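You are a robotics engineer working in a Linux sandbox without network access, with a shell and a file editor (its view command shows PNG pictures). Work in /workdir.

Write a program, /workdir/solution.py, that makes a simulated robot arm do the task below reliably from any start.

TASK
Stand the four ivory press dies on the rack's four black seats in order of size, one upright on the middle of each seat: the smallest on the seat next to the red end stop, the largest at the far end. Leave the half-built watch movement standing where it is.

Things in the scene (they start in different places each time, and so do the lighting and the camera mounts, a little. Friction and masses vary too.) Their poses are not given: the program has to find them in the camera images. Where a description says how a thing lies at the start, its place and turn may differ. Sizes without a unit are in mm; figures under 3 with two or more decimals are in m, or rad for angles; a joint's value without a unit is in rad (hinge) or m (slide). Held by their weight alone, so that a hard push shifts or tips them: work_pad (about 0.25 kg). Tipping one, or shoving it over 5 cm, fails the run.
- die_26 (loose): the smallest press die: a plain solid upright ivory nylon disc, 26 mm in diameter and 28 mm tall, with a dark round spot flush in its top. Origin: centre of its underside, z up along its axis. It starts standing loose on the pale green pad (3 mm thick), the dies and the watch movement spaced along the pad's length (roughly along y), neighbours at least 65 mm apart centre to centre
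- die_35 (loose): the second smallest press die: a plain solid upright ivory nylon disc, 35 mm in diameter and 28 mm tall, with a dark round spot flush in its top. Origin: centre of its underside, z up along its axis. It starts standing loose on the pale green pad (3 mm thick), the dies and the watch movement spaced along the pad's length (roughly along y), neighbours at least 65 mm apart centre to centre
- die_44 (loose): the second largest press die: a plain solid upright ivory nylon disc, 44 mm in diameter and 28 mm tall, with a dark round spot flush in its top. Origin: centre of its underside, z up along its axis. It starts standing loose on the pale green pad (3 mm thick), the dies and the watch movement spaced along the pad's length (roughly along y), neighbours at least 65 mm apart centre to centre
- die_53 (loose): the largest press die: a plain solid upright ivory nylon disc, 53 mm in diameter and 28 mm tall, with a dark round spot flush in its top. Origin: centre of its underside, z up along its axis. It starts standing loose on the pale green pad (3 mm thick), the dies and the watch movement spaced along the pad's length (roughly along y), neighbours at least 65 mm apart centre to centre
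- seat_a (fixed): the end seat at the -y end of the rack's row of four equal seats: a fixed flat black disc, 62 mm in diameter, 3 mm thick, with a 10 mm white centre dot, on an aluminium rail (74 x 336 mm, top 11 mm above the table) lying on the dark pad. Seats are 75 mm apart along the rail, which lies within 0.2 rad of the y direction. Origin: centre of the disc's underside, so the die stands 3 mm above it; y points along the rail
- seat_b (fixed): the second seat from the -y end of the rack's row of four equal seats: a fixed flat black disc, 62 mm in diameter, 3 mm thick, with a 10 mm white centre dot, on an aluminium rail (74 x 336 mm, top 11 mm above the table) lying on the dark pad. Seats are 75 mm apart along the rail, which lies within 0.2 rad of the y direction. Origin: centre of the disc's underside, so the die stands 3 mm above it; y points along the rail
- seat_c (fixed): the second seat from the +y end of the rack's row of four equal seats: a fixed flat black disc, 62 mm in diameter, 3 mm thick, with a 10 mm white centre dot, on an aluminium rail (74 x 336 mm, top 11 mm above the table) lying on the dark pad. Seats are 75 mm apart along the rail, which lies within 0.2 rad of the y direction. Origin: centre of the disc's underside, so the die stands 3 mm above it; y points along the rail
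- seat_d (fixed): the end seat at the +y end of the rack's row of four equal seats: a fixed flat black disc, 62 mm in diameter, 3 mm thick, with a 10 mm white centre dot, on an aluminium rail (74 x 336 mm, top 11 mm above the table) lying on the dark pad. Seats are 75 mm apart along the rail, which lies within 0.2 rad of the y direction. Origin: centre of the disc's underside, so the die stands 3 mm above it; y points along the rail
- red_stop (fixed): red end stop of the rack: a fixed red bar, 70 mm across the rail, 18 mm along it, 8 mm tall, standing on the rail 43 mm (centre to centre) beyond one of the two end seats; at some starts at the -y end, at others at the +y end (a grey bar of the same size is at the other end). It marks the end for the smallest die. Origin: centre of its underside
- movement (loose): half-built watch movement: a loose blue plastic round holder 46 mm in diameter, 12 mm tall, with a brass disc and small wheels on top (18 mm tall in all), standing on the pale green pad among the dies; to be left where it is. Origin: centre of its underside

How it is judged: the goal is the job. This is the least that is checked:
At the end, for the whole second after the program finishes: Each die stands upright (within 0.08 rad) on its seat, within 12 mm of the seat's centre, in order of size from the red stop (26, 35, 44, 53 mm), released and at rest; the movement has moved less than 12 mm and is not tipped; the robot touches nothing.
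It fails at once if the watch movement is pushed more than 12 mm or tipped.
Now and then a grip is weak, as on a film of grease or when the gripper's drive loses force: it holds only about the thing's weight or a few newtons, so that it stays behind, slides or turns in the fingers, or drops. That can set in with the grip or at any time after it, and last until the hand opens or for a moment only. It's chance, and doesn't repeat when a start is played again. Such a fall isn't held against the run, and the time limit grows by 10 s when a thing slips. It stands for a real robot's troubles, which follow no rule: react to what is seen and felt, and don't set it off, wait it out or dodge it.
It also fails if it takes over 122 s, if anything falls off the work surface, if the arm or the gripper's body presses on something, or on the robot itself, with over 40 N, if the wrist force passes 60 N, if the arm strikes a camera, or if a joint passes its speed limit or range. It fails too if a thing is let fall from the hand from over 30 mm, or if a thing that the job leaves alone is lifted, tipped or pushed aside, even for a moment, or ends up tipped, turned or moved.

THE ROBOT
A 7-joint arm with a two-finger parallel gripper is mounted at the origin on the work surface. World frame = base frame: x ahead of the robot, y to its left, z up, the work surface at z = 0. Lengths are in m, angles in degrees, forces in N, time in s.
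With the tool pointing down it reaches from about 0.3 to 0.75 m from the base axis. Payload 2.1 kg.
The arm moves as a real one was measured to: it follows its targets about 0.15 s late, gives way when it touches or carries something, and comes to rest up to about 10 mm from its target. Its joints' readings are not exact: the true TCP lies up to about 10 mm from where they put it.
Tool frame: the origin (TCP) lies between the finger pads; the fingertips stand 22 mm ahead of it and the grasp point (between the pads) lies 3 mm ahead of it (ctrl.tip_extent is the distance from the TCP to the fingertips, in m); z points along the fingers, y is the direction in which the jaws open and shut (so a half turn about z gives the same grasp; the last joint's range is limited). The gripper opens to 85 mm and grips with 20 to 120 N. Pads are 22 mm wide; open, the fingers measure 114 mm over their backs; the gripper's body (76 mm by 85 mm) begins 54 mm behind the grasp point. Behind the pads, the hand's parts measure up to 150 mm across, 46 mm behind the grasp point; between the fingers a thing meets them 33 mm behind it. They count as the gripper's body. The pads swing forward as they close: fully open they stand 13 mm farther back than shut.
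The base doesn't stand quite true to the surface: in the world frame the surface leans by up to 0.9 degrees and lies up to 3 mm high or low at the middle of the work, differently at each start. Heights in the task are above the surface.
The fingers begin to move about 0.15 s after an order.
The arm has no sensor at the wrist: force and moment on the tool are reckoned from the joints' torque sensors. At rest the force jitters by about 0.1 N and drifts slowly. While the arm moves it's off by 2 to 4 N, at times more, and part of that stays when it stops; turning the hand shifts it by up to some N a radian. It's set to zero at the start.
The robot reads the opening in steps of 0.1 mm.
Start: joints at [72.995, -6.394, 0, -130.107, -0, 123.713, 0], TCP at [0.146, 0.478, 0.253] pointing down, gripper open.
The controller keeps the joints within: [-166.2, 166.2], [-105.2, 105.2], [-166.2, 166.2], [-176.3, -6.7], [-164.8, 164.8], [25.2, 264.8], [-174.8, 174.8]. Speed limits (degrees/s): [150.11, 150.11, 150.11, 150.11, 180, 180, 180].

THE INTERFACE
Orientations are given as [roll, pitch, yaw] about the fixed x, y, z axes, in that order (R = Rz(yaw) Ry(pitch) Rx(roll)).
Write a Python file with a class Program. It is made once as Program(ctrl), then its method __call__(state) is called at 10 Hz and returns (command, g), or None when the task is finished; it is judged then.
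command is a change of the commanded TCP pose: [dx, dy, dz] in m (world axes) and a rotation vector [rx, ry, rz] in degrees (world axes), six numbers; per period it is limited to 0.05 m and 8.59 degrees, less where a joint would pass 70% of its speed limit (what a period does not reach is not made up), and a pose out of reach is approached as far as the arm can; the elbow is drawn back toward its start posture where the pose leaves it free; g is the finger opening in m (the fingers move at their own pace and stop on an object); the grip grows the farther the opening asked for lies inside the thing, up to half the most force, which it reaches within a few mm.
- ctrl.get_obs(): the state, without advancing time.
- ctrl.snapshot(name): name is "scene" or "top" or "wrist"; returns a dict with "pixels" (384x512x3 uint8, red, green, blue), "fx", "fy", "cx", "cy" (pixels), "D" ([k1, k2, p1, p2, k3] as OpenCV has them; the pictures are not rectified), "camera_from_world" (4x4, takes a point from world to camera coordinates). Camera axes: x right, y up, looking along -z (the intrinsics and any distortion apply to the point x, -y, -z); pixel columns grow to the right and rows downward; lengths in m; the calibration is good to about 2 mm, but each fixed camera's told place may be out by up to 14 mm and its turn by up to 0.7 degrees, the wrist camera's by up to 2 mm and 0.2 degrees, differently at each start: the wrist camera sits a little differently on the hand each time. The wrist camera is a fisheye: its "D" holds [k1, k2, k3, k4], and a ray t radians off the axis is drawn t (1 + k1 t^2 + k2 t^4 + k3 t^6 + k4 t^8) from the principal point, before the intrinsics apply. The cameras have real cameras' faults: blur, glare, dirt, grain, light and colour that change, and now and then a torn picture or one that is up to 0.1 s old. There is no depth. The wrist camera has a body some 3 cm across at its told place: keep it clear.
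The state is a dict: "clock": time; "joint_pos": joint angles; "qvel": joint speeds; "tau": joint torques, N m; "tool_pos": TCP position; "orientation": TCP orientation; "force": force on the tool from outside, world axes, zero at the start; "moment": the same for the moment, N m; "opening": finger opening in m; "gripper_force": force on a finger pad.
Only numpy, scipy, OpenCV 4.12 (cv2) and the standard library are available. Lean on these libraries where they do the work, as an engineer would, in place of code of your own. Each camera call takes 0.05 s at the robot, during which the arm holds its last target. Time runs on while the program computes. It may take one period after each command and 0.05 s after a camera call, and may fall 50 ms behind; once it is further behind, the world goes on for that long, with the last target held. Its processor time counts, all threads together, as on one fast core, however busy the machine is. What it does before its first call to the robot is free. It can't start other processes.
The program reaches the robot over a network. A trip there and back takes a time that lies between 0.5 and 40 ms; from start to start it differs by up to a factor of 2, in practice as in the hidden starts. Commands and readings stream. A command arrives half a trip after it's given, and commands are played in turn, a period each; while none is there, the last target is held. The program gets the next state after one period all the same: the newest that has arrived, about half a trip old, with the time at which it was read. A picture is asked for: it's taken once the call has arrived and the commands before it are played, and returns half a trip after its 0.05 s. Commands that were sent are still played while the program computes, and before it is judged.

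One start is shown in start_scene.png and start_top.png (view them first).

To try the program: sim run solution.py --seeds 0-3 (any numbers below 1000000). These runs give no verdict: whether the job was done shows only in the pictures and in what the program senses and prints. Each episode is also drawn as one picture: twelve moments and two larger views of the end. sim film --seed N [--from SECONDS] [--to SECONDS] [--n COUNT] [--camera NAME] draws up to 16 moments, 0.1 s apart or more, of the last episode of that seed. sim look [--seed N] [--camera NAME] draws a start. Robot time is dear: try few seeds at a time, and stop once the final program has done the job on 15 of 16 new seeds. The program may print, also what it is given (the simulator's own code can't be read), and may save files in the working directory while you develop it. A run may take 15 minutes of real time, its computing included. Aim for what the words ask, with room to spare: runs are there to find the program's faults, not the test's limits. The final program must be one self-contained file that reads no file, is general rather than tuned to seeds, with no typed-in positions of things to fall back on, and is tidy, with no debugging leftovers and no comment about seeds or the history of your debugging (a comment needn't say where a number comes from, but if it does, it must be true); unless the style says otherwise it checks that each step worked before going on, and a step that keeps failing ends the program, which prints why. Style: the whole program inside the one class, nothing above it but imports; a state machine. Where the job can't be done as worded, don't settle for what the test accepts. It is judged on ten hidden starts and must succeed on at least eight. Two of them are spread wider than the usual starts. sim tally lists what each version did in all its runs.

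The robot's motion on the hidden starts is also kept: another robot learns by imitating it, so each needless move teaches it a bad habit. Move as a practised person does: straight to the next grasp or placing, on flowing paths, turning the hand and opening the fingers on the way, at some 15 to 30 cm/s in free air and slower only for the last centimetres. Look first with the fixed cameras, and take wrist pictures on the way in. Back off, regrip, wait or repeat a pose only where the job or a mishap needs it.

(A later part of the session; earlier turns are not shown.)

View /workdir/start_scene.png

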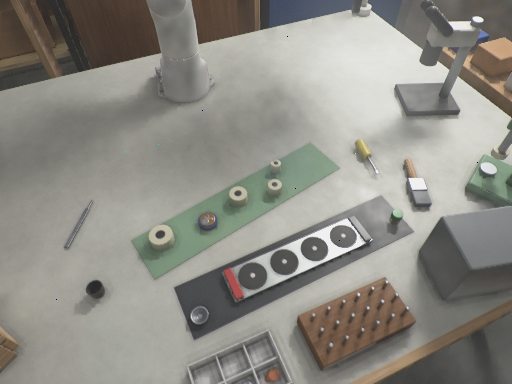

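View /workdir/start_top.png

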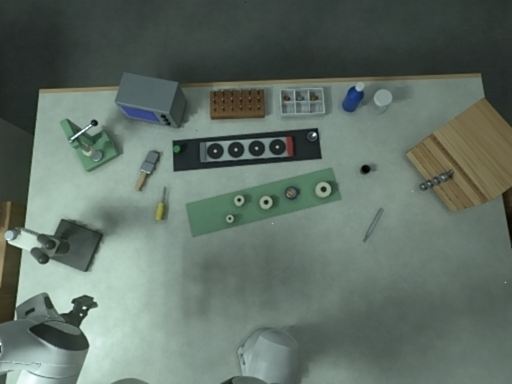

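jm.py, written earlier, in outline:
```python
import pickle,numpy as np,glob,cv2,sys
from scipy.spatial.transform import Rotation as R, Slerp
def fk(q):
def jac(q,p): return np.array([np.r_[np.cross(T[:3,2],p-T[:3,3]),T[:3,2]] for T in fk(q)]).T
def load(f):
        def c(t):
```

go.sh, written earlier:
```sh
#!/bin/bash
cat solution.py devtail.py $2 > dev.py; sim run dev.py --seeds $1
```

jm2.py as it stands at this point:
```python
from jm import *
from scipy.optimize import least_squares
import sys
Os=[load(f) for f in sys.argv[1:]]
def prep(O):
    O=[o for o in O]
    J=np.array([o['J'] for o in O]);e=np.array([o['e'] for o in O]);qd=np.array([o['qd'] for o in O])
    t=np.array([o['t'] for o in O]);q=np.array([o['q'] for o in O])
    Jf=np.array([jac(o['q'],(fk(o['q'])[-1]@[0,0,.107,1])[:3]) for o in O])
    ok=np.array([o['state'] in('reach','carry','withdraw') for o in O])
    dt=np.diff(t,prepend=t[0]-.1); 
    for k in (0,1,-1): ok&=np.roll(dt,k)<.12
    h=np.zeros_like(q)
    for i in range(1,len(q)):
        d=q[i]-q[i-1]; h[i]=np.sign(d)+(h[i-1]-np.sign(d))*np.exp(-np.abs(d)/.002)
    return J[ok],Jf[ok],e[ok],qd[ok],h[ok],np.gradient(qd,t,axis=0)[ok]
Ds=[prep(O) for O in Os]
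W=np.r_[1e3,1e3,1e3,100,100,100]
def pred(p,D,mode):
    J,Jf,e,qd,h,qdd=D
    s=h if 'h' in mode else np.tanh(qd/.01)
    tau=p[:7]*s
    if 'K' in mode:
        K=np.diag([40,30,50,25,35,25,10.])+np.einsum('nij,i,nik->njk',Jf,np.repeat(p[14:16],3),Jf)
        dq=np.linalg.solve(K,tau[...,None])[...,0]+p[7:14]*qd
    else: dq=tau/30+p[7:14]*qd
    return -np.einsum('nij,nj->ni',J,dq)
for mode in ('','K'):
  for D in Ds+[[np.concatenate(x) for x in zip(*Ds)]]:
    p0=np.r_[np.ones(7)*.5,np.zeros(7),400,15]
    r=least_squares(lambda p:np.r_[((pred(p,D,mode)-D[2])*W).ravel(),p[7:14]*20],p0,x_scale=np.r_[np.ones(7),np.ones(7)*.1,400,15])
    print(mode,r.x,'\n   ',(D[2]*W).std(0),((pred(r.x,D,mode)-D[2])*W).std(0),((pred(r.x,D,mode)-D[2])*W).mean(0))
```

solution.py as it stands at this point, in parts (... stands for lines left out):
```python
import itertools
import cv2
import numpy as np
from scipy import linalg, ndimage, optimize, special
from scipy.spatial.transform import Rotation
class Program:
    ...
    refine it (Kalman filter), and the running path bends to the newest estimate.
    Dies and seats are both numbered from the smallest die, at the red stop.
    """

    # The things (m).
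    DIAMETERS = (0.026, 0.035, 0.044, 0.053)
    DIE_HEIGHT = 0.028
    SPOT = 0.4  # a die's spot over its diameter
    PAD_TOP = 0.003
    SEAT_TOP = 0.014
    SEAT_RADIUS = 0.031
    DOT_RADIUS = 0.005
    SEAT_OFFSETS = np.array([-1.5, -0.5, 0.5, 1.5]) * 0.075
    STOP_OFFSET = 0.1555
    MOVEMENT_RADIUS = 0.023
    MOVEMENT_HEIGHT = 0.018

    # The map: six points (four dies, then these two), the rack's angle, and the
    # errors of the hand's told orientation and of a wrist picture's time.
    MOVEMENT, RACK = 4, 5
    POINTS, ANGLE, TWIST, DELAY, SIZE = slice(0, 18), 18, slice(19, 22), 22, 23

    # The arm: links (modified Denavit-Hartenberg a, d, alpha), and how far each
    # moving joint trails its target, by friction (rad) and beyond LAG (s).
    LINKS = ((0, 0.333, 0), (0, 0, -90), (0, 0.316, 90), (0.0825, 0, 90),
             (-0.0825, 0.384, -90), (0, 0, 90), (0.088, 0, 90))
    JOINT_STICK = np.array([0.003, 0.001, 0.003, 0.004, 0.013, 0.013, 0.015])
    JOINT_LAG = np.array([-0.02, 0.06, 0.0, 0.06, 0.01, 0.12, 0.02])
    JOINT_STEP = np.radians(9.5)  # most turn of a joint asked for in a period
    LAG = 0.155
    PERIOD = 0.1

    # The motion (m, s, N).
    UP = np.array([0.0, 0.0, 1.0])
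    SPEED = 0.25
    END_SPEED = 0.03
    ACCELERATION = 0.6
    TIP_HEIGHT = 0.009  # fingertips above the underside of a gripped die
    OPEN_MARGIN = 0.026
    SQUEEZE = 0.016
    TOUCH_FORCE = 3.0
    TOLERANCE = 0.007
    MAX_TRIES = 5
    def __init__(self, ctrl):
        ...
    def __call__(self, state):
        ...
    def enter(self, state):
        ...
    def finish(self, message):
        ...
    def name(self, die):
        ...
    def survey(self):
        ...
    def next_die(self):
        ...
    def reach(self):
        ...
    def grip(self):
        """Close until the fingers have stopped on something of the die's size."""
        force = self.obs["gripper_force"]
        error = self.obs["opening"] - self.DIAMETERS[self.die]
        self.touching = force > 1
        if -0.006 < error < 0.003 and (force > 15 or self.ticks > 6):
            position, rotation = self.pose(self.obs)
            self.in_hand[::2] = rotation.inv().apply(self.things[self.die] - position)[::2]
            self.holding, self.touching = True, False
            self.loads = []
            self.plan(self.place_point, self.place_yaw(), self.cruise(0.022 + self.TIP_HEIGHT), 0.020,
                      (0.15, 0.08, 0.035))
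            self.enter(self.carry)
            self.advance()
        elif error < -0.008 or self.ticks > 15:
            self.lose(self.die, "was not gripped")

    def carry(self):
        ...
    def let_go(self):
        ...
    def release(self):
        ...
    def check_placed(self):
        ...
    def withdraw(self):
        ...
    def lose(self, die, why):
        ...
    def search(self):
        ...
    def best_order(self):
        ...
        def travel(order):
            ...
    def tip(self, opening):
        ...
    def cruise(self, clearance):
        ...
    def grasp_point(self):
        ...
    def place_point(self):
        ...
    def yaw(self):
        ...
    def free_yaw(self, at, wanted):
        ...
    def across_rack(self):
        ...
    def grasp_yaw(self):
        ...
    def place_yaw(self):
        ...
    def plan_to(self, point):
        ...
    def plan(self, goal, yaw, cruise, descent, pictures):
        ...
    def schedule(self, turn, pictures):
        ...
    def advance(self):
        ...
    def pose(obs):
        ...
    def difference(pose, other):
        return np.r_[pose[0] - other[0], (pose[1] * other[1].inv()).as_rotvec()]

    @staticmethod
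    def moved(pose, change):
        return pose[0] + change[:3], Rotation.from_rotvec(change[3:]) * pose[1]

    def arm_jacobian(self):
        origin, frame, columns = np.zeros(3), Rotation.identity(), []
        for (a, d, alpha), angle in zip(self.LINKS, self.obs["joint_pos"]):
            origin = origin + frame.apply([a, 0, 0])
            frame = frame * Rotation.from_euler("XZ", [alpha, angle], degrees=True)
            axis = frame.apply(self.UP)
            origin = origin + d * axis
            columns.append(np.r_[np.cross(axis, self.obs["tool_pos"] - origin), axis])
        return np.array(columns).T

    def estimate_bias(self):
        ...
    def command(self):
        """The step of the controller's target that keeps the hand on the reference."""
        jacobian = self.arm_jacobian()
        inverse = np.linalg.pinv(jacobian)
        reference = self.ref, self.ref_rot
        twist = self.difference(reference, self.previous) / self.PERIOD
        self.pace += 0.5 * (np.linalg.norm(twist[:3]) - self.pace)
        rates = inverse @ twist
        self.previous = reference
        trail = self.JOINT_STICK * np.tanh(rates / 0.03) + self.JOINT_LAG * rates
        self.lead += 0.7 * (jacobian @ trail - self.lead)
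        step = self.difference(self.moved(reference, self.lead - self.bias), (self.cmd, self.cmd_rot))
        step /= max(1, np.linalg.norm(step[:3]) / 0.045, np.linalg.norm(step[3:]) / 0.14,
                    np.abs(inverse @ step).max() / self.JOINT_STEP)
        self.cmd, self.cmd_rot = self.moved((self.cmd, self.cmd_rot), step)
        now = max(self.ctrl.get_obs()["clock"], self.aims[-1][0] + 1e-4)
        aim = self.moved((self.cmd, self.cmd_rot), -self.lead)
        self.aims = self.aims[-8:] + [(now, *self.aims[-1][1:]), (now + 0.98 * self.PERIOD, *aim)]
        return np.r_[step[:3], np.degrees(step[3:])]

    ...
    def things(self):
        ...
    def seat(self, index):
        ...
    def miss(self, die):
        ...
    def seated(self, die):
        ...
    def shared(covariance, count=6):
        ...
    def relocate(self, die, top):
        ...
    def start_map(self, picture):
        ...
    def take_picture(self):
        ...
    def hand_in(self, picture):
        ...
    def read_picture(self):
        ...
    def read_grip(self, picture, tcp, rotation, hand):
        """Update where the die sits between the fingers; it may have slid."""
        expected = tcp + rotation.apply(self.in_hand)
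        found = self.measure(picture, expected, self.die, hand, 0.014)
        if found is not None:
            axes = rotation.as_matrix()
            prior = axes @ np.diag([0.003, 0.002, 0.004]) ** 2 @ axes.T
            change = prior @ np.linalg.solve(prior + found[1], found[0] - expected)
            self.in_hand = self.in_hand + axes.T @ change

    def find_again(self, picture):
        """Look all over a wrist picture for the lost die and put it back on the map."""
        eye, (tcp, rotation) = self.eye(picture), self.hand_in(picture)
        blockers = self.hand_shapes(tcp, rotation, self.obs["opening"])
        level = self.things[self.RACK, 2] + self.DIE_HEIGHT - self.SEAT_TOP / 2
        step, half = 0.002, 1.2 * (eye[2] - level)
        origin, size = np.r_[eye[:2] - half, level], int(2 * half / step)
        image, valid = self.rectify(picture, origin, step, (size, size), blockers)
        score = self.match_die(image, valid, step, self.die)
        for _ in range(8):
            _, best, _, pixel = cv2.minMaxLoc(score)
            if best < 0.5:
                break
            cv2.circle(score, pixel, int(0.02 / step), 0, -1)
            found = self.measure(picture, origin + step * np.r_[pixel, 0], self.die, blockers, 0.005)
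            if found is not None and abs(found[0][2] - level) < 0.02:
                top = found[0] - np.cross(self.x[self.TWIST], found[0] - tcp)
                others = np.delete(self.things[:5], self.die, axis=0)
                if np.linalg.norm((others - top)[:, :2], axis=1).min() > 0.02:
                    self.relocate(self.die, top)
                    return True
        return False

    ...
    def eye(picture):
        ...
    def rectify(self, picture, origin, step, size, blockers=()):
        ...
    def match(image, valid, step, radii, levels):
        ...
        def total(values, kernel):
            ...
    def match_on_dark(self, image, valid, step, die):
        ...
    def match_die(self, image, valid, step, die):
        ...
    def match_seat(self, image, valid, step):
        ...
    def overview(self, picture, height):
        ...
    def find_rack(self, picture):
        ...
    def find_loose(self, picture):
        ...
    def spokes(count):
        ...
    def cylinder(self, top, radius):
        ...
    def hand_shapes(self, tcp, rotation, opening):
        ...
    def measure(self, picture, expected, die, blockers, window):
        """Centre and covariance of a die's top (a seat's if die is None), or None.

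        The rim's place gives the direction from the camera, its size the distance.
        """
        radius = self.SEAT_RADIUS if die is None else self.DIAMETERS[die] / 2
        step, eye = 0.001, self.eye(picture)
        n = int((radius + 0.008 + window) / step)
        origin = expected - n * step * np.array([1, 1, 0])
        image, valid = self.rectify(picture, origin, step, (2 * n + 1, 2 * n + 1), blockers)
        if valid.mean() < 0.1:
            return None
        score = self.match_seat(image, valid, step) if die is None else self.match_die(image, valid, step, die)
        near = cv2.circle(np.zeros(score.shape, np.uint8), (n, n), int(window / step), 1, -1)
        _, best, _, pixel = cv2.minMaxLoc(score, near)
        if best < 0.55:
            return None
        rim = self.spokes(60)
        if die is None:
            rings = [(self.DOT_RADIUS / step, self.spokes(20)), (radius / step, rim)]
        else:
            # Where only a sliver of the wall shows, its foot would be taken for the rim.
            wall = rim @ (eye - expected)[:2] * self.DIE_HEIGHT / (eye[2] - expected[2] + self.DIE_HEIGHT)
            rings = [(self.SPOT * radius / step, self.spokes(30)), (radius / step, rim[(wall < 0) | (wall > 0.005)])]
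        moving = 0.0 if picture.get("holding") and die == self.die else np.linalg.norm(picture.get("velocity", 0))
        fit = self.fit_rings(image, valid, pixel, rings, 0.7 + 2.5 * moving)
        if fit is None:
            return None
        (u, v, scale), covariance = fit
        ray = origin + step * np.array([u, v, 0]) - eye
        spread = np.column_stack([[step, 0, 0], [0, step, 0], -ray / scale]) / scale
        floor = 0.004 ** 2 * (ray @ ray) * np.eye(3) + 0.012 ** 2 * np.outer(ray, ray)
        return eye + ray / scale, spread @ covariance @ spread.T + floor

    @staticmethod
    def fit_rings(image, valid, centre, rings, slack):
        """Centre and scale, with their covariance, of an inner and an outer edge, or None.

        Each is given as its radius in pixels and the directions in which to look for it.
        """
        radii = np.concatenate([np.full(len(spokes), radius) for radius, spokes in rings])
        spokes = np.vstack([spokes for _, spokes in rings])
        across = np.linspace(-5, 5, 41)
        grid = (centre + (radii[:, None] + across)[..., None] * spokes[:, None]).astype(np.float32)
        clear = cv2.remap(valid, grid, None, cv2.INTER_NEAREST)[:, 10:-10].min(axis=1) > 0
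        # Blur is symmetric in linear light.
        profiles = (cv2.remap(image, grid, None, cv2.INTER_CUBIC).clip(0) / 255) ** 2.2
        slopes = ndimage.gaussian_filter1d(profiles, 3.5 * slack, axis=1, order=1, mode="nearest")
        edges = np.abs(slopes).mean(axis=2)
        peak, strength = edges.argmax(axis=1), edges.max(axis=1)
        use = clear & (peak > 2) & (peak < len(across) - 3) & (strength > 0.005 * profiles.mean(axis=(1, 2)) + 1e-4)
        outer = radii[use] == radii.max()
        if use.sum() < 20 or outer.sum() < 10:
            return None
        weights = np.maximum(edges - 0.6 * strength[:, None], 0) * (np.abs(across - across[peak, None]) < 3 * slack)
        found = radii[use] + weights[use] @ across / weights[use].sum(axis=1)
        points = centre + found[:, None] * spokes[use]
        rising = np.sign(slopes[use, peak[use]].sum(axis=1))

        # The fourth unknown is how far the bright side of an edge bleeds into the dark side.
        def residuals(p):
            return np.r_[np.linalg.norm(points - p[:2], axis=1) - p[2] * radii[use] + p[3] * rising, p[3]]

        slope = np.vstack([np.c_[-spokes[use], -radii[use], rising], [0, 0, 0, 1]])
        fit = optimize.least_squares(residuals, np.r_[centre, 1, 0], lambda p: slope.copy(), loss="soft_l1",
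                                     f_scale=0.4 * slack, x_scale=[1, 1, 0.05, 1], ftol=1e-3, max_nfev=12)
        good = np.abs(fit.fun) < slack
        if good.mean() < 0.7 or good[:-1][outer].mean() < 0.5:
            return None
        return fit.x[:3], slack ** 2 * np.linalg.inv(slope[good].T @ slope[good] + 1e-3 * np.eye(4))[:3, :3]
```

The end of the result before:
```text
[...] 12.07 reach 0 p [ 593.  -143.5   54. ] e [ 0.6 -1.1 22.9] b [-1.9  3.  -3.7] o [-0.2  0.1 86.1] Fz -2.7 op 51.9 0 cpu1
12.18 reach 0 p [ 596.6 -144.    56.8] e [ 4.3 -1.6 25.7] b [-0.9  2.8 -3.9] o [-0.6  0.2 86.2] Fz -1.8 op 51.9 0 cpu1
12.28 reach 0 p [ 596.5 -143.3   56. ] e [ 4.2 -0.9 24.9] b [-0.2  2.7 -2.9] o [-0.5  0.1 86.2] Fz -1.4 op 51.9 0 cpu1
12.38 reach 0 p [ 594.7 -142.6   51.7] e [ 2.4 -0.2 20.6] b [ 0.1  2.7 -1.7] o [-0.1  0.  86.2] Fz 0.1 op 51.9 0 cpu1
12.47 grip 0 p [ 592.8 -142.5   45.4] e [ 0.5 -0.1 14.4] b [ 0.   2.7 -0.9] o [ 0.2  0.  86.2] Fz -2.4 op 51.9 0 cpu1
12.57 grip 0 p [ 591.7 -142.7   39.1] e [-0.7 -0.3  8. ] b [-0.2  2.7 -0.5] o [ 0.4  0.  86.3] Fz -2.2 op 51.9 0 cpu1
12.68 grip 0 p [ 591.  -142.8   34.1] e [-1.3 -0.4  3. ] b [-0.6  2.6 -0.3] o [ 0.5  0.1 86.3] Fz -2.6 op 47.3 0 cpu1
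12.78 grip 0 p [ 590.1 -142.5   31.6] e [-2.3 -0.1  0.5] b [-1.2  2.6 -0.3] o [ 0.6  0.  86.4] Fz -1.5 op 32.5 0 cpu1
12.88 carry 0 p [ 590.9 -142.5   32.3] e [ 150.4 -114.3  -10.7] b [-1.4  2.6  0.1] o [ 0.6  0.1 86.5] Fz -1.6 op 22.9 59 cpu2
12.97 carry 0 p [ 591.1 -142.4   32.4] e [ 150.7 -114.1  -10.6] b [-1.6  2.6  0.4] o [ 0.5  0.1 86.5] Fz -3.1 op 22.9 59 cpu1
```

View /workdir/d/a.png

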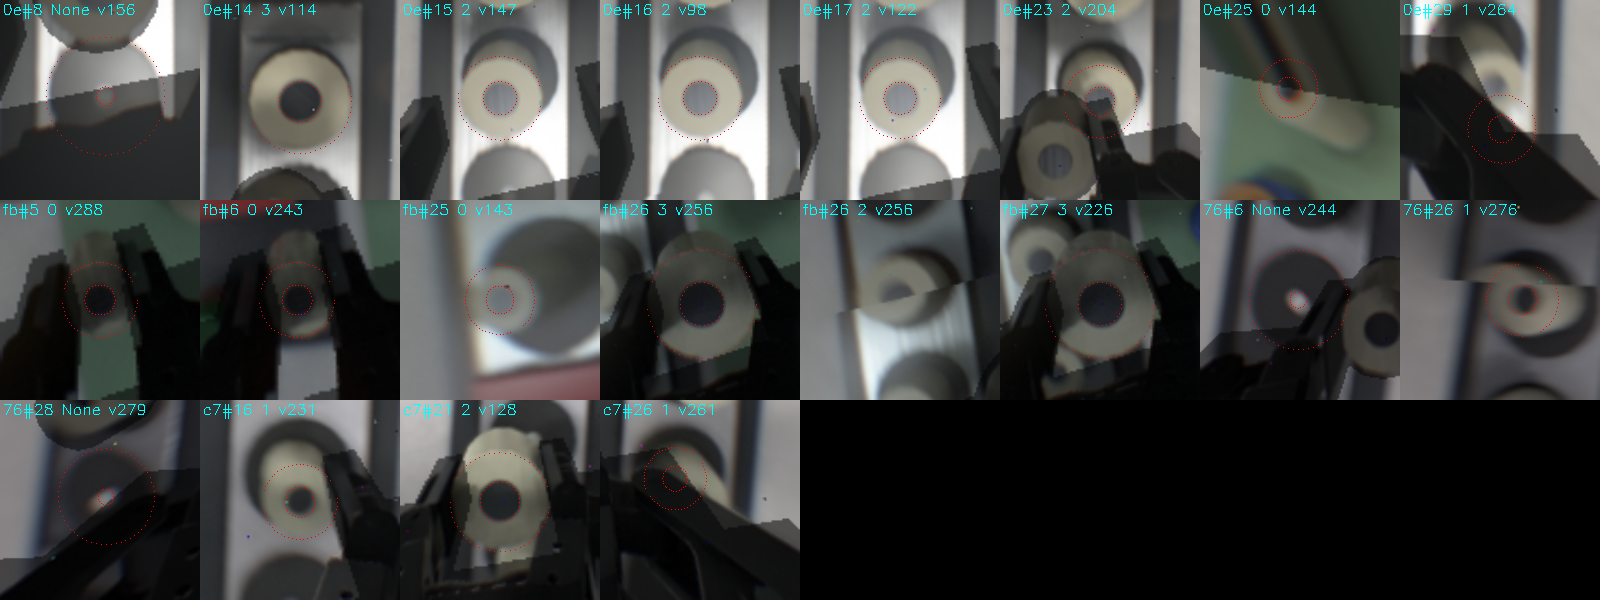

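```bash
cd /workdir; cat > ba.py <<'E'
import pickle,glob,sys,numpy as np
from scipy.optimize import least_squares
from scipy.spatial.transform import Rotation as R
from solution import Program
from jm import fk
np.set_printoptions(precision=1,suppress=True,linewidth=220)
def prog(L):
    class C:
        tip_extent=.022
        def get_obs(s): return L['ticks'][0]['st']
    return Program(C())
def ba(f):
    L=pickle.load(open(glob.glob('d/r%s*'%f)[0],'rb'));K=L['ticks']
    ev=[(b['st']['clock'],b['die']) for a,b in zip(K,K[1:]) if a['state']=='grip' and b['state']=='carry']
    x=K[-1]['x'];off=L['seat_of'];O=[];keys={}
    for n,(i,die,held,e,f0,v,(aa,k)) in enumerate(L['meas']):
        if f0 is None or (die is not None and die==held) or L['snaps'][i][3]=='search': continue
        _,pic,o,_,_=L['snaps'][i];W=np.linalg.inv(pic['camera_from_world']);d=f0[0]-W[:3,3]
        if die is None: key=('s',int(np.argmin(abs(off-(e-x[15:18])[:2]@[-np.sin(x[18]),np.cos(x[18])]))))
        else:
            key=(die,sum(1 for t,dd in ev if dd==die and t<o['clock']));keys.setdefault(key,f0[0])
        O.append((n,i,key,W,W[:3,:3].T@d/np.linalg.norm(d),v))
    kl=list(keys);I=sorted({o[1] for o in O});Q={i:np.radians(L['snaps'][i][2]['joint_pos']) for i in I}
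    F0={i:np.linalg.inv(fk(Q[i])[-1]) for i in I}
    Jq={i:fk(Q[i]) for i in I}
    def geo(p):
        dq=p[:7];cam=np.eye(4);cam[:3,:3]=R.from_rotvec(p[10:13]).as_matrix();cam[:3,3]=p[7:10]
        c=p[14:17];a=p[17];tl=p[18:20];pl=lambda xy,h:np.r_[xy,c[2]+h+tl@(xy-c[:2])]
        P={('s',j):pl(c[:2]+off[j]*np.array([-np.sin(a),np.cos(a)]),0) for j in range(4)}
        for j,k in enumerate(kl):
            xy=p[20+2*j:22+2*j];P[k]=pl(xy,.028 if np.linalg.norm(keys[k][:2]-x[15:17]-off[k[0]]*np.array([-np.sin(x[18]),np.cos(x[18])]))<.03 else .017)
        C={i:fk(Q[i]+dq)[-1]@F0[i] for i in I};out=[]
        for n,i,key,W,d,v in O:
            T=C[i]@W@cam;out.append(T[:3,:3].T@(P[key]-T[:3,3]+v*p[13]))
        return np.array(out),P,C
    D=np.array([o[4] for o in O])
    def res(p):
        g=geo(p)[0];return np.r_[((g/np.linalg.norm(g,axis=1)[:,None]-D)/.003).ravel(),p[:7]/.02,p[7:10]/.0015,p[10:13]/.003,p[13]/.01,p[18:20]/.015]
    p0=np.r_[np.zeros(14),x[15:19],0,0,np.ravel([keys[k][:2] for k in kl])]
    r=least_squares(res,p0,loss='soft_l1',x_scale=.003,max_nfev=15);g,P,C=geo(r.x)
    miss=[(P[max(k for k in kl if k[0]==d)]-P['s',d])[:2]*1e3 for d in range(4)]
    tips=[]
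    for a,b in zip(K,K[1:]):
        if a['state']=='grip' and b['state']=='carry':
            s=b['st'];q=np.radians(s['joint_pos']);t=(fk(q+r.x[:7])[-1]@np.linalg.inv(fk(q)[-1])@np.r_[s['tool_pos'],1])[:3]
            key=(b['die'],sum(1 for tt,dd in ev if dd==b['die'] and tt<s['clock']))
            if key in P: tips.append((t[2]-prog(L).tip(Program.DIAMETERS[b['die']])-P[key][2]+.028)*1e3)
    print(f,'res %.2f'%np.median(abs(r.fun[:3*len(O)])),'miss',np.linalg.norm(miss,axis=1),'miss_y',np.array(miss)[:,1],'tip height',np.array(tips),flush=True)
    pickle.dump({o[0]:np.linalg.norm(gg) for o,gg in zip(O,g)},open('d/ba_%s.pkl'%f,'wb'))
if __name__=='__main__':
    for f in sys.argv[1:]: ba(f)
E
cat > sc.py <<'E'
from ba import *
def run(cls,fs):
    S=[];n=0
    for f in fs:
        L=pickle.load(open(glob.glob('d/r%s*'%f)[0],'rb'));G=pickle.load(open('d/ba_%s.pkl'%f,'rb'));p=prog(L);p.__class__=cls
        for k,g in G.items():
            i,die,held,e,f0,v,(aa,kw)=L['meas'][k];pic=dict(L['snaps'][i][1],velocity=v,holding=held is not None);p.die=held
            r=p.measure(pic,e,die,*aa,**kw);n+=1
            if r is not None:
                d=r[0]-p.eye(pic);u=d/np.linalg.norm(d);sg=np.sqrt(u@r[1]@u)/g*100
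                if sg<5:S.append((4 if die is None else die,np.linalg.norm(v),(np.linalg.norm(d)/g-1)*100,sg))
    S=np.array(S);print(n,len(S))
    for a,b in ((0,.17),(.17,1)):
        print('  v',a,*['%d: %+.1f+-%.1f (%.1f) |'%(d,np.median(m[:,2]),np.sqrt(np.mean(np.clip(m[:,2]-np.median(m[:,2]),-5,5)**2)),np.median(m[:,3])) for d in range(5) for m in [S[(S[:,0]==d)&(S[:,1]>=a)&(S[:,1]<b)]]])
if __name__=='__main__':
    src=open('solution.py').read();fs='fb7f 0e19 7640 c72e d500'.split()
    for v in sys.argv[1:]:
        s=src
        for ab in v.split(';;'):
            if ab: a,b=ab.split('=>');assert a in s,a;s=s.replace(a,b)
        ns={};exec(s,ns);print(v);run(ns['Program'],fs)
E
export OMP_NUM_THREADS=1; echo fb7f 0e19 7640 c72e d500 | xargs -n1 -P4 python3 ba.py; python3 sc.py '' '** 2.2=>** 1.0' '** 2.2=>** 1.5' 'rising, p[3]]=>rising, 5*p[3]];;[0, 0, 0, 1]]=>[0, 0, 0, 5]]'
```

```text
0e19 res 0.27 miss [1.5 2.1 3.2 1.5] miss_y [ 1.5  2.  -1.1  0.5] tip height [12.4 11.8  9.7  6.8]
fb7f res 0.42 miss [3.1 3.3 2.  1.5] miss_y [-2.5 -3.3 -1.8  0.9] tip height [14.5 11.8 10.8 12.2]
c72e res 0.25 miss [4.7 2.1 1.7 1.5] miss_y [-4.7 -1.1 -0.6  0.7] tip height [13.7  6.8  7.8  2.2]
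7640 res 0.33 miss [8.5 3.  4.9 2.8] miss_y [-8.5 -2.5 -4.7 -1.7] tip height [10.7  7.1  3.  11.4 13.3]
d500 res 0.28 miss [7.7 5.5 3.4 4.2] miss_y [-7.7 -1.7  1.6 -1.9] tip height [10.4  6.7  3.1  2.8]

379 367
  v 0 0: +3.1+-1.7 (1.9) | 1: +0.6+-1.6 (1.7) | 2: +0.0+-1.0 (1.5) | 3: -0.1+-1.1 (1.4) | 4: -0.2+-2.0 (1.5) |
  v 0.17 0: +3.5+-2.6 (2.2) | 1: +1.4+-1.9 (1.9) | 2: +0.2+-1.8 (1.6) | 3: -0.8+-1.6 (1.5) | 4: -0.8+-1.6 (1.6) |
** 2.2=>** 1.0
379 362
  v 0 0: +4.5+-2.5 (1.9) | 1: +1.3+-2.0 (1.7) | 2: +0.0+-1.4 (1.6) | 3: +0.2+-1.3 (1.5) | 4: +0.0+-1.9 (1.5) |
  v 0.17 0: +4.0+-2.6 (2.3) | 1: +2.2+-2.4 (1.9) | 2: +1.3+-2.3 (1.7) | 3: +0.3+-1.7 (1.6) | 4: -0.8+-1.6 (1.6) |
** 2.2=>** 1.5
379 366
  v 0 0: +3.6+-2.0 (1.9) | 1: +1.0+-1.8 (1.7) | 2: -0.0+-1.2 (1.5) | 3: +0.0+-1.2 (1.5) | 4: +0.1+-1.8 (1.5) |
  v 0.17 0: +3.5+-2.6 (2.2) | 1: +1.7+-2.1 (1.9) | 2: +0.7+-2.1 (1.7) | 3: -0.4+-1.6 (1.5) | 4: -0.8+-1.6 (1.6) |
rising, p[3]]=>rising, 5*p[3]];;[0, 0, 0, 1]]=>[0, 0, 0, 5]]
379 373
  v 0 0: +3.3+-1.7 (1.9) | 1: +0.9+-1.6 (1.7) | 2: +0.1+-0.9 (1.5) | 3: -0.0+-1.0 (1.5) | 4: -0.3+-1.8 (1.4) |
  v 0.17 0: +3.7+-2.6 (2.1) | 1: +1.6+-1.9 (1.8) | 2: +0.4+-1.8 (1.6) | 3: -0.6+-1.7 (1.5) | 4: -1.0+-1.6 (1.5) |
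```

```bash
cd /workdir; cat > rad.py <<'E'
from ba import *
src=open('solution.py').read().replace("        good = np.abs","        Program.dbg=(points,outer,fit.x)\n        good = np.abs")
ns={};exec(src,ns);P=ns['Program'];S=[]
for f in 'fb7f 0e19 7640 c72e d500'.split():
    L=pickle.load(open(glob.glob('d/r%s*'%f)[0],'rb'));G=pickle.load(open('d/ba_%s.pkl'%f,'rb'));p=prog(L);p.__class__=P
    for k,g in G.items():
        i,die,held,e,f0,v,(aa,kw)=L['meas'][k];pic=dict(L['snaps'][i][1],velocity=v,holding=held is not None);p.die=held
        r=p.measure(pic,e,die,*aa,**kw)
        if r is None: continue
        pts,o,x=P.dbg;d=r[0]-p.eye(pic);k=g/(np.linalg.norm(d)*x[2])
        if (~o).sum()<18: continue
        c=least_squares(lambda q:np.linalg.norm(pts[~o]-q[:2],axis=1)-q[2],np.r_[x[:2],6],loss='soft_l1',f_scale=.2).x
        S.append((4 if die is None else die,np.linalg.norm(v),c[2]*k,np.median(np.linalg.norm(pts[o]-c[:2],axis=1))*k))
S=np.array(S)
np.set_printoptions(precision=2)
for d in range(5):
  for a,b in ((0,.17),(.17,1)):
    m=S[(S[:,0]==d)&(S[:,1]>=a)&(S[:,1]<b),2:];print(d,a,len(m),np.median(m,0),1.48*np.median(abs(m-np.median(m,0)),0))
E
python3 rad.py
```

```text
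0 0 21 [ 5.28 12.32] [0.05 0.14]
0 0.17 45 [ 5.14 12.36] [0.24 0.2 ]
1 0 26 [ 7.3  16.92] [0.12 0.24]
1 0.17 27 [ 7.27 16.89] [0.13 0.19]
2 0 24 [ 9.22 21.47] [0.11 0.22]
2 0.17 40 [ 9.2  21.35] [0.06 0.24]
3 0 24 [11.19 25.88] [0.09 0.22]
3 0.17 37 [11.13 25.97] [0.07 0.28]
4 0 24 [ 4.91 31.02] [0.07 0.26]
4 0.17 60 [ 4.93 31.31] [0.1  0.38]
```

```bash
cd /workdir; python3 - <<'E'
s=open('solution.py').read()
def rep(a,b):
    global s
    assert a in s,a
    s=s.replace(a,b)
rep("    SPOT = 0.4  # a die's spot over its diameter\n","    SPOT = 0.42  # a die's spot over its diameter, as measured in wrist pictures\n    RIM_INSET = 0.0006  # how far inside the wall its top ends, likewise\n")
i=s.index("        rim = self.spokes(60)")
s=s[:i]+'''        rim = self.spokes(60)
        if die is None:
            rings = [(self.DOT_RADIUS / step, self.spokes(20)), (radius / step, rim)]
        else:
            # Where only a sliver of the wall shows, its foot would be taken for the rim.
            wall = rim @ (eye - expected)[:2] * self.DIE_HEIGHT / (eye[2] - expected[2] + self.DIE_HEIGHT)
            rings = [(self.SPOT * radius / step, self.spokes(30)),
                     ((radius - self.RIM_INSET) / step, rim[(wall < 0) | (wall > 0.005)])]
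        moving = 0.0 if picture.get("holding") and die == self.die else np.linalg.norm(picture.get("velocity", 0))
        slack = 0.7 + 2.5 * moving
        fit = self.fit_rings(image, valid, pixel, rings, slack)
        depth_error = 0.013
        if fit is None and best > 0.7:
            fit, depth_error = self.fit_rings(image, valid, pixel, rings[:1], slack), 0.06
        if fit is None:
            return None
        (u, v, scale), covariance = fit
        ray = origin + step * np.array([u, v, 0]) - eye
        spread = np.column_stack([[step, 0, 0], [0, step, 0], -ray / scale]) / scale
        floor = 0.004 ** 2 * (ray @ ray) * np.eye(3) + depth_error ** 2 * np.outer(ray, ray)
        return eye + ray / scale, spread @ covariance @ spread.T + floor

    @staticmethod
    def fit_rings(image, valid, centre, rings, slack):
        """Centre and scale, with their covariance, of concentric edges, or None.

        Each ring is a radius and the directions in which to look for it. Edge
        points should fit to within `slack`. Lengths are in pixels.
        """
        radii = np.concatenate([np.full(len(spokes), radius) for radius, spokes in rings])
        spokes = np.vstack([spokes for _, spokes in rings])
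        across = np.linspace(-5, 5, 41)
        grid = (centre + (radii[:, None] + across)[..., None] * spokes[:, None]).astype(np.float32)
        clear = cv2.remap(valid, grid, None, cv2.INTER_NEAREST)[:, 10:-10].min(axis=1) > 0
        # Blur is symmetric in linear light.
        profiles = (cv2.remap(image, grid, None, cv2.INTER_CUBIC).clip(0) / 255) ** 2.2
        slopes = ndimage.gaussian_filter1d(profiles, 3.5 * slack, axis=1, order=1, mode="nearest")
        edges = np.abs(slopes).mean(axis=2)
        rows = np.arange(len(radii))
        peaks = (edges == ndimage.maximum_filter1d(edges, 5, axis=1)) & (np.abs(across) < 4.5)
        peaks &= edges > 0.005 * profiles.mean(axis=(1, 2))[:, None] + 1e-4
        # Unknowns: the centre's shift, the change of scale, and how far bright bleeds into dark.
        unknowns = np.zeros(4)
        for width in (2.5, 1.2 * slack):
            expected = spokes @ unknowns[:2] + radii * unknowns[2]
            votes = peaks * edges * np.exp(-0.5 * ((across - expected[:, None]) / width) ** 2)
            peak = votes.argmax(axis=1)
            use = clear & peaks.any(axis=1)
            if use.sum() < 16:
                return None
            weights = np.maximum(edges - 0.6 * edges[rows, peak, None], 0)
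            weights *= np.abs(across - across[peak, None]) < 2.5 * slack
            found = weights[use] @ across / weights[use].sum(axis=1)
            falling = -np.sign(slopes[rows, peak].sum(axis=1))
            design = np.vstack([np.c_[spokes, radii, falling][use], [0, 0, 0, 4]])
            fit = optimize.least_squares(lambda p: design @ p - np.r_[found, 0], unknowns, lambda p: design.copy(),
                                         loss="soft_l1", f_scale=0.4 * slack, x_scale="jac", ftol=1e-2, max_nfev=8)
            unknowns = fit.x
        good = np.abs(fit.fun) < slack
        outer = good[:-1][radii[use] == radii.max()]
        if good.mean() < 0.7 or outer.sum() < max(10, 0.5 * len(outer)):
            return None
        information = design[good].T @ design[good] + 1e-3 * np.eye(4)
        return unknowns[:3] + np.r_[centre, 1], slack ** 2 * np.linalg.inv(information)[:3, :3]
'''
open('solution.py','w').write(s)
s=open('jm2.py').read()
s=s.replace("np.r_[((pred(p,D,mode)-D[2])*W).ravel(),p[7:14]*20]","np.r_[((pred(p,D,mode)-D[2])*W*w(D)).ravel(),p[7:14]*20]").replace("for mode in","w=lambda D:(1/(1+(np.linalg.norm(np.einsum('nij,nj->ni',D[0],D[3])[:,:3],axis=1)/.15)**2))[:,None]\nfor mode in").replace("for D in Ds+[[","for D in [[").replace("*W).std","*W*w(D)).std")
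open('jm2.py','w').write(s)
E
export OMP_NUM_THREADS=1; python3 sc.py '' '(2.5, 1.2 * slack)=>(3.5, 1.5*slack)' '3.5 * slack, axis=>2.5 * slack, axis'; python3 rp.py f 0e19 fb7f 7640 c72e d500; python3 jm2.py 6bfc e3a6 d500 0e19 fb7f 7640 c72e
```

View /workdir/d/a.png

```text

379 370
  v 0 0: +1.2+-1.6 (1.9) | 1: +0.0+-1.4 (1.7) | 2: -0.4+-0.9 (1.6) | 3: -0.1+-1.1 (1.5) | 4: +0.0+-1.4 (1.5) |
  v 0.17 0: +1.5+-2.7 (2.2) | 1: +0.3+-1.7 (1.9) | 2: -0.1+-1.5 (1.7) | 3: -0.8+-1.4 (1.6) | 4: -0.8+-1.6 (1.6) |
(2.5, 1.2 * slack)=>(3.5, 1.5*slack)
379 371
  v 0 0: +1.2+-1.6 (1.9) | 1: +0.0+-1.4 (1.7) | 2: -0.4+-0.9 (1.6) | 3: -0.1+-1.1 (1.5) | 4: -0.0+-1.4 (1.6) |
  v 0.17 0: +1.5+-2.7 (2.2) | 1: +0.3+-1.7 (1.9) | 2: -0.1+-1.5 (1.7) | 3: -0.8+-1.4 (1.6) | 4: -0.8+-1.6 (1.6) |
3.5 * slack, axis=>2.5 * slack, axis
379 370
  v 0 0: +1.1+-1.6 (1.9) | 1: +0.0+-1.3 (1.7) | 2: -0.4+-0.8 (1.6) | 3: -0.1+-1.1 (1.5) | 4: +0.0+-1.3 (1.5) |
  v 0.17 0: +1.4+-2.7 (2.2) | 1: +0.3+-1.8 (1.9) | 2: -0.3+-1.5 (1.7) | 3: -0.7+-1.4 (1.6) | 4: -0.9+-1.6 (1.6) |
458 451 0.014271082718340614
0 0 33 [ 1.3  1.  -0.1] [1.  2.  1.4]
0 0.12 112 [ 1.1  1.4 -0.4] [1.4 2.9 2.1]
0 0.22 168 [ 1.   1.4 -0.2] [1.4 3.3 2.7]
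1 0 8 [-1.  -1.2  0. ] [1.  1.1 1.1]
1 0.12 36 [-0.  -0.3  0.1] [0.9 2.4 2.6]
1 0.22 62 [0.4 0.9 0.8] [1.  2.4 1.8]
 [  0.08   0.02   0.1    0.11   0.44   0.43   0.56  -0.02   0.07  -0.01   0.07   0.04   0.12   0.01 400.    15.  ] 
    [3.77 1.71 2.84 0.91 1.04 0.62] [2.15 1.23 2.27 0.82 0.66 0.6 ] [ 0.19 -1.09 -0.01 -0.12 -0.1   0.18]
K [  1.74   1.16   1.11   1.06   0.85   0.77   0.37  -0.02   0.02  -0.01   0.03   0.03   0.06   0.01 738.73  10.36] 
    [3.77 1.71 2.84 0.91 1.04 0.62] [1.65 1.13 1.88 0.57 0.62 0.57] [-0.16 -0.85  1.44 -0.26 -0.23  0.28]
```

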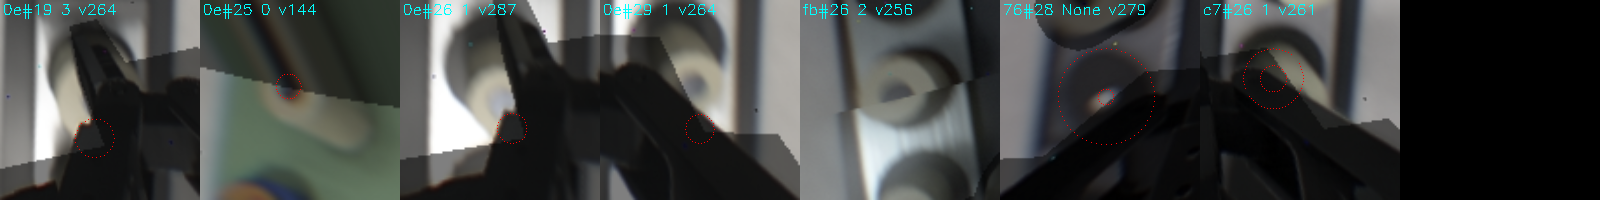

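```bash
cd /workdir; python3 - <<'E'
s=open('solution.py').read()
def rep(a,b):
    global s
    assert a in s,a
    s=s.replace(a,b)
rep("3.5 * slack, axis","3 * slack, axis")
rep("""    # The arm: links (modified Denavit-Hartenberg a, d, alpha), and how far each
    # moving joint trails its target, by friction (rad) and beyond LAG (s).
""","""    # The arm: its links (modified Denavit-Hartenberg a, d, alpha), and a model of
    # how it trails its target, fitted to recorded motion (N, m, rad, s).
""")
rep("""    JOINT_STICK = np.array([0.003, 0.001, 0.003, 0.004, 0.013, 0.013, 0.015])
    JOINT_LAG = np.array([-0.02, 0.06, 0.0, 0.06, 0.01, 0.12, 0.02])
""","""    FLANGE_TO_TCP = 0.151
    JOINT_STIFFNESS = np.diag([40, 30, 50, 25, 35, 25, 10])
    FLANGE_STIFFNESS = np.diag([740, 740, 740, 10, 10, 10])
    JOINT_FRICTION = np.array([1.7, 1.15, 1.1, 1.05, 0.85, 0.75, 0.37])
    JOINT_LAG = np.array([-0.02, 0.02, -0.01, 0.03, 0.03, 0.06, 0.01])  # beyond LAG
""")
rep("""    def arm_jacobian(self):
        origin, frame, columns = np.zeros(3), Rotation.identity(), []
""","""    def arm_jacobians(self):
        \"\"\"The Jacobians of the TCP and of the flange.\"\"\"
        origin, frame, joints = np.zeros(3), Rotation.identity(), []
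""")
rep("""            axis = frame.apply(self.UP)
            origin = origin + d * axis
            columns.append(np.r_[np.cross(axis, self.obs["tool_pos"] - origin), axis])
        return np.array(columns).T
""","""            origin = origin + frame.apply([0, 0, d])
            joints.append((origin, frame.apply(self.UP)))
        origins, axes = map(np.array, zip(*joints))
        return [np.c_[np.cross(axes, self.obs["tool_pos"] - back * axes[-1] - origins), axes].T
                for back in (0, self.FLANGE_TO_TCP)]
""")
rep("jacobian = self.arm_jacobian()","jacobian, flange = self.arm_jacobians()")
rep("""        trail = self.JOINT_STICK * np.tanh(rates / 0.03) + self.JOINT_LAG * rates
""","""        stiffness = self.JOINT_STIFFNESS + flange.T @ self.FLANGE_STIFFNESS @ flange
        trail = np.linalg.solve(stiffness, self.JOINT_FRICTION * np.tanh(rates / 0.025)) + self.JOINT_LAG * rates
""")
rep("""        if -0.006 < error < 0.003 and (force > 15 or self.ticks > 6):
""","""        if -0.006 < error < 0.003 and force > (15 if self.ticks < 7 else 5):
""")
rep("""            self.holding, self.touching = True, False
""","""            self.as_gripped = self.in_hand.copy()
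            self.holding, self.touching = True, False
""")
rep("""        elif error < -0.008 or self.ticks > 15:
            self.lose(self.die, "was not gripped")
""","""        elif error < -0.008 or self.ticks > 12:
            self.lose(self.die, "was not gripped firmly")
""")
i=s.index("        expected = tcp + rotation.apply(self.in_hand)\n        found");j=s.index("    def find_again")
s=s[:i]+'''        found = self.measure(picture, tcp + rotation.apply(self.in_hand), self.die, hand, 0.014)
        if found is None:
            return
        axes = rotation.as_matrix()
        error, noise = axes.T @ (found[0] - tcp) - self.as_gripped, axes.T @ found[1] @ axes
        prior = np.diag([0.0015, 0.002, 0.002]) ** 2
        if error @ np.linalg.solve(prior + noise, error) > 12:
            prior = np.diag([0.004, 0.002, 0.010]) ** 2
        self.in_hand = self.as_gripped + prior @ np.linalg.solve(prior + noise, error)

'''+s[j:]
rep("""            if found is not None and abs(found[0][2] - level) < 0.02:""","""            if found is not None and found[1][2, 2] < 0.04 ** 2 * (eye[2] - level) ** 2 and abs(found[0][2] - level) < 0.02:""")
open('solution.py','w').write(s)
E
./go.sh 20-25
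```

```text
seed 20: ran (23.97 s, 0.26 s of it while the program computed)
  peaks (forces smoothed over 0.04 s; joint_speed as a share of its limit): {'wrist_N': 12.45, 'joint_speed': 0.39}
  printed:
       touch e [0.5 1.9 1.6] ih [-0.1 -1.6  4.8] F 3.4 minG 59 t=7.0 die 0 miss [1.9 2.5 0.4] checks 1
       touch e [1.9 0.2 0. ] ih [-0.2 -1.7  5.6] F 4.5 minG 61 t=12.5 die 1 miss [ 2.1 -1.4  1.6] checks 1
       touch e [ 1.5 -0.2 -0.5] ih [ 1.  -1.8  3. ] F 4.1 minG 63 t=18.2 die 3 miss [ 2.2 -1.3 -1.9] checks 1
       touch e [-0.2  1.1  1.7] ih [ 0.4 -1.8  3.6] F 3.2 minG 61 t=22.4 die 2 miss [2.2 1.5 0.5] checks 1
    All four dies stand on their seats.
    LOG /workdir/d/r17cb5832.pkl twist [-0.75 -0.36  1.82] delay 0.002
seed 21: ran (23.47 s, 0.24 s of it while the program computed)
  peaks (forces smoothed over 0.04 s; joint_speed as a share of its limit): {'wrist_N': 9.37, 'joint_speed': 0.41}
  printed:
       touch e [-0.5  1.  -1.7] ih [ 0.4 -1.7  1.8] F 4.2 minG 63 t=7.0 die 3 miss [-0.1  0.3 -2.5] checks 1
       touch e [ 0.   0.6 -2.1] ih [ 0.8 -1.8  1.9] F 4.0 minG 61 t=12.3 die 2 miss [ 0.4  0.8 -1.9] checks 1
       touch e [ 0.1 -0.8  4.6] ih [-1.1 -1.8  3.6] F 3.2 minG 59 t=17.0 die 0 miss [0.2 1.3 1.8] checks 1
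       touch e [-0.5  0.8  0.6] ih [ 0.7 -1.8  1.2] F 4.2 minG 59 t=21.8 die 1 miss [ 0.6  1.3 -0.6] checks 1
    All four dies stand on their seats.
    LOG /workdir/d/rc7cf6ff9.pkl twist [-1.19  0.1   1.71] delay 0.001
seed 22: ran (24.65 s, 0.26 s of it while the program computed)
  peaks (forces smoothed over 0.04 s; joint_speed as a share of its limit): {'wrist_N': 11.79, 'joint_speed': 0.41}
  printed:
       touch e [-0.2  0.8 -0.9] ih [ 1.3 -1.9  2.6] F 6.0 minG 62 t=7.8 die 2 miss [ 1.6 -1.2  1.2] checks 1
       touch e [ 1.7 -1.2  0.6] ih [ 0.2 -2.1  0.7] F 5.6 minG 63 t=12.5 die 3 miss [ 1.4 -1.5  0.1] checks 1
       touch e [ 1.5 -0.3  0.5] ih [ 0.9 -2.3  3.8] F 4.6 minG 59 t=18.2 die 0 miss [ 2.1 -1.7 -0.1] checks 1
       touch e [ 1.7  0.6 -0.3] ih [ 0.3 -2.2  3.1] F 3.4 minG 60 t=23.0 die 1 miss [ 1.9 -0.   1.1] checks 1
    All four dies stand on their seats.
    LOG /workdir/d/r81516b75.pkl twist [-1.34 -0.04  1.88] delay 0.001
seed 23: ran (22.6 s, 0.28 s of it while the program computed)
  peaks (forces smoothed over 0.04 s; joint_speed as a share of its limit): {'wrist_N': 9.26, 'joint_speed': 0.37}
  printed:
       touch e [1.  0.8 1. ] ih [-0.1 -1.6  1.5] F 17.0 minG 61 t=7.0 die 2 miss [1.6 1.  1.6] checks 1
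       touch e [ 0.4 -0.6  2.3] ih [ 0.5 -1.8  0.7] F 3.4 minG 59 t=11.4 die 1 miss [ 2.  -1.6  1.5] checks 1
       touch e [0.1 0.6 2.9] ih [ 0.2 -1.7 -2.4] F 5.4 minG 63 t=15.9 die 3 miss [0.8 0.  2.4] checks 1
       touch e [ 0.4 -0.9  2.4] ih [-0.1 -1.8  2.3] F 10.3 minG 59 t=20.9 die 0 miss [ 1.  -2.   1.5] checks 1
    All four dies stand on their seats.
    LOG /workdir/d/rb6ae357e.pkl twist [-0.51  0.09  1.69] delay 0.002
seed 24: ran (23.43 s, 0.25 s of it while the program computed)
  peaks (forces smoothed over 0.04 s; joint_speed as a share of its limit): {'wrist_N': 20.11, 'joint_speed': 0.39}
  printed:
       touch e [ 1.7 -0.3  2.8] ih [ 0.2 -0.2  2.1] F 5.4 minG 64 t=7.5 die 3 miss [ 2.  -1.7  1.6] checks 1
       touch e [ 1.8 -0.2  3.1] ih [-0.6 -0.2  4. ] F 8.2 minG 60 t=12.3 die 1 miss [ 2.3 -0.8  1.6] checks 1
       touch e [-0.3 -0.2  4.2] ih [-0.5 -0.2  4.8] F 5.9 minG 59 t=17.0 die 0 miss [ 1.1 -1.4  3.8] checks 1
       touch e [ 1.5 -0.1  6.8] ih [ 1.2 -0.2  2. ] F 7.0 minG 61 t=21.8 die 2 miss [ 2.4 -1.3  6. ] checks 1
    All four dies stand on their seats.
    LOG /workdir/d/rb56b2f5e.pkl twist [-0.84 -0.28  1.89] delay 0.002
seed 25: ran (23.42 s, 0.27 s of it while the program computed)
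  peaks (forces smoothed over 0.04 s; joint_speed as a share of its limit): {'wrist_N': 9.12, 'joint_speed': 0.4}
  printed:
       touch e [ 0.6  1.8 -0. ] ih [-0.7 -0.2  4.2] F 3.9 minG 16 t=7.2 die 2 miss [ 0.7  1.5 -1.4] checks 1
       touch e [-0.8  0.3  0.3] ih [ 1.7 -0.2 -1. ] F 4.1 minG 63 t=12.2 die 3 miss [-0.5  0.8 -2. ] checks 1
       touch e [-0.6  0.2  0.9] ih [ 0.4 -0.1  1.7] F 4.1 minG 59 t=17.4 die 1 miss [-0.8  0.7 -0.7] checks 1
       touch e [-0.6 -1.9  5.8] ih [-0.3 -0.1  2.8] F 6.0 minG 26 t=21.8 die 0 miss [-0.5 -2.   2.5] checks 1
    All four dies stand on their seats.
    LOG /workdir/d/r61dc3749.pkl twist [-1.06 -0.2   1.75] delay 0.002
seed 20 drawn, picture: /workdir/pics/film_15_20.png
seed 21 drawn, picture: /workdir/pics/film_15_21.png
seed 22 drawn, picture: /workdir/pics/film_15_22.png
seed 23 drawn, picture: /workdir/pics/film_15_23.png
seed 24 drawn, picture: /workdir/pics/film_15_24.png
seed 25 drawn, picture: /workdir/pics/film_15_25.png
6 run
```

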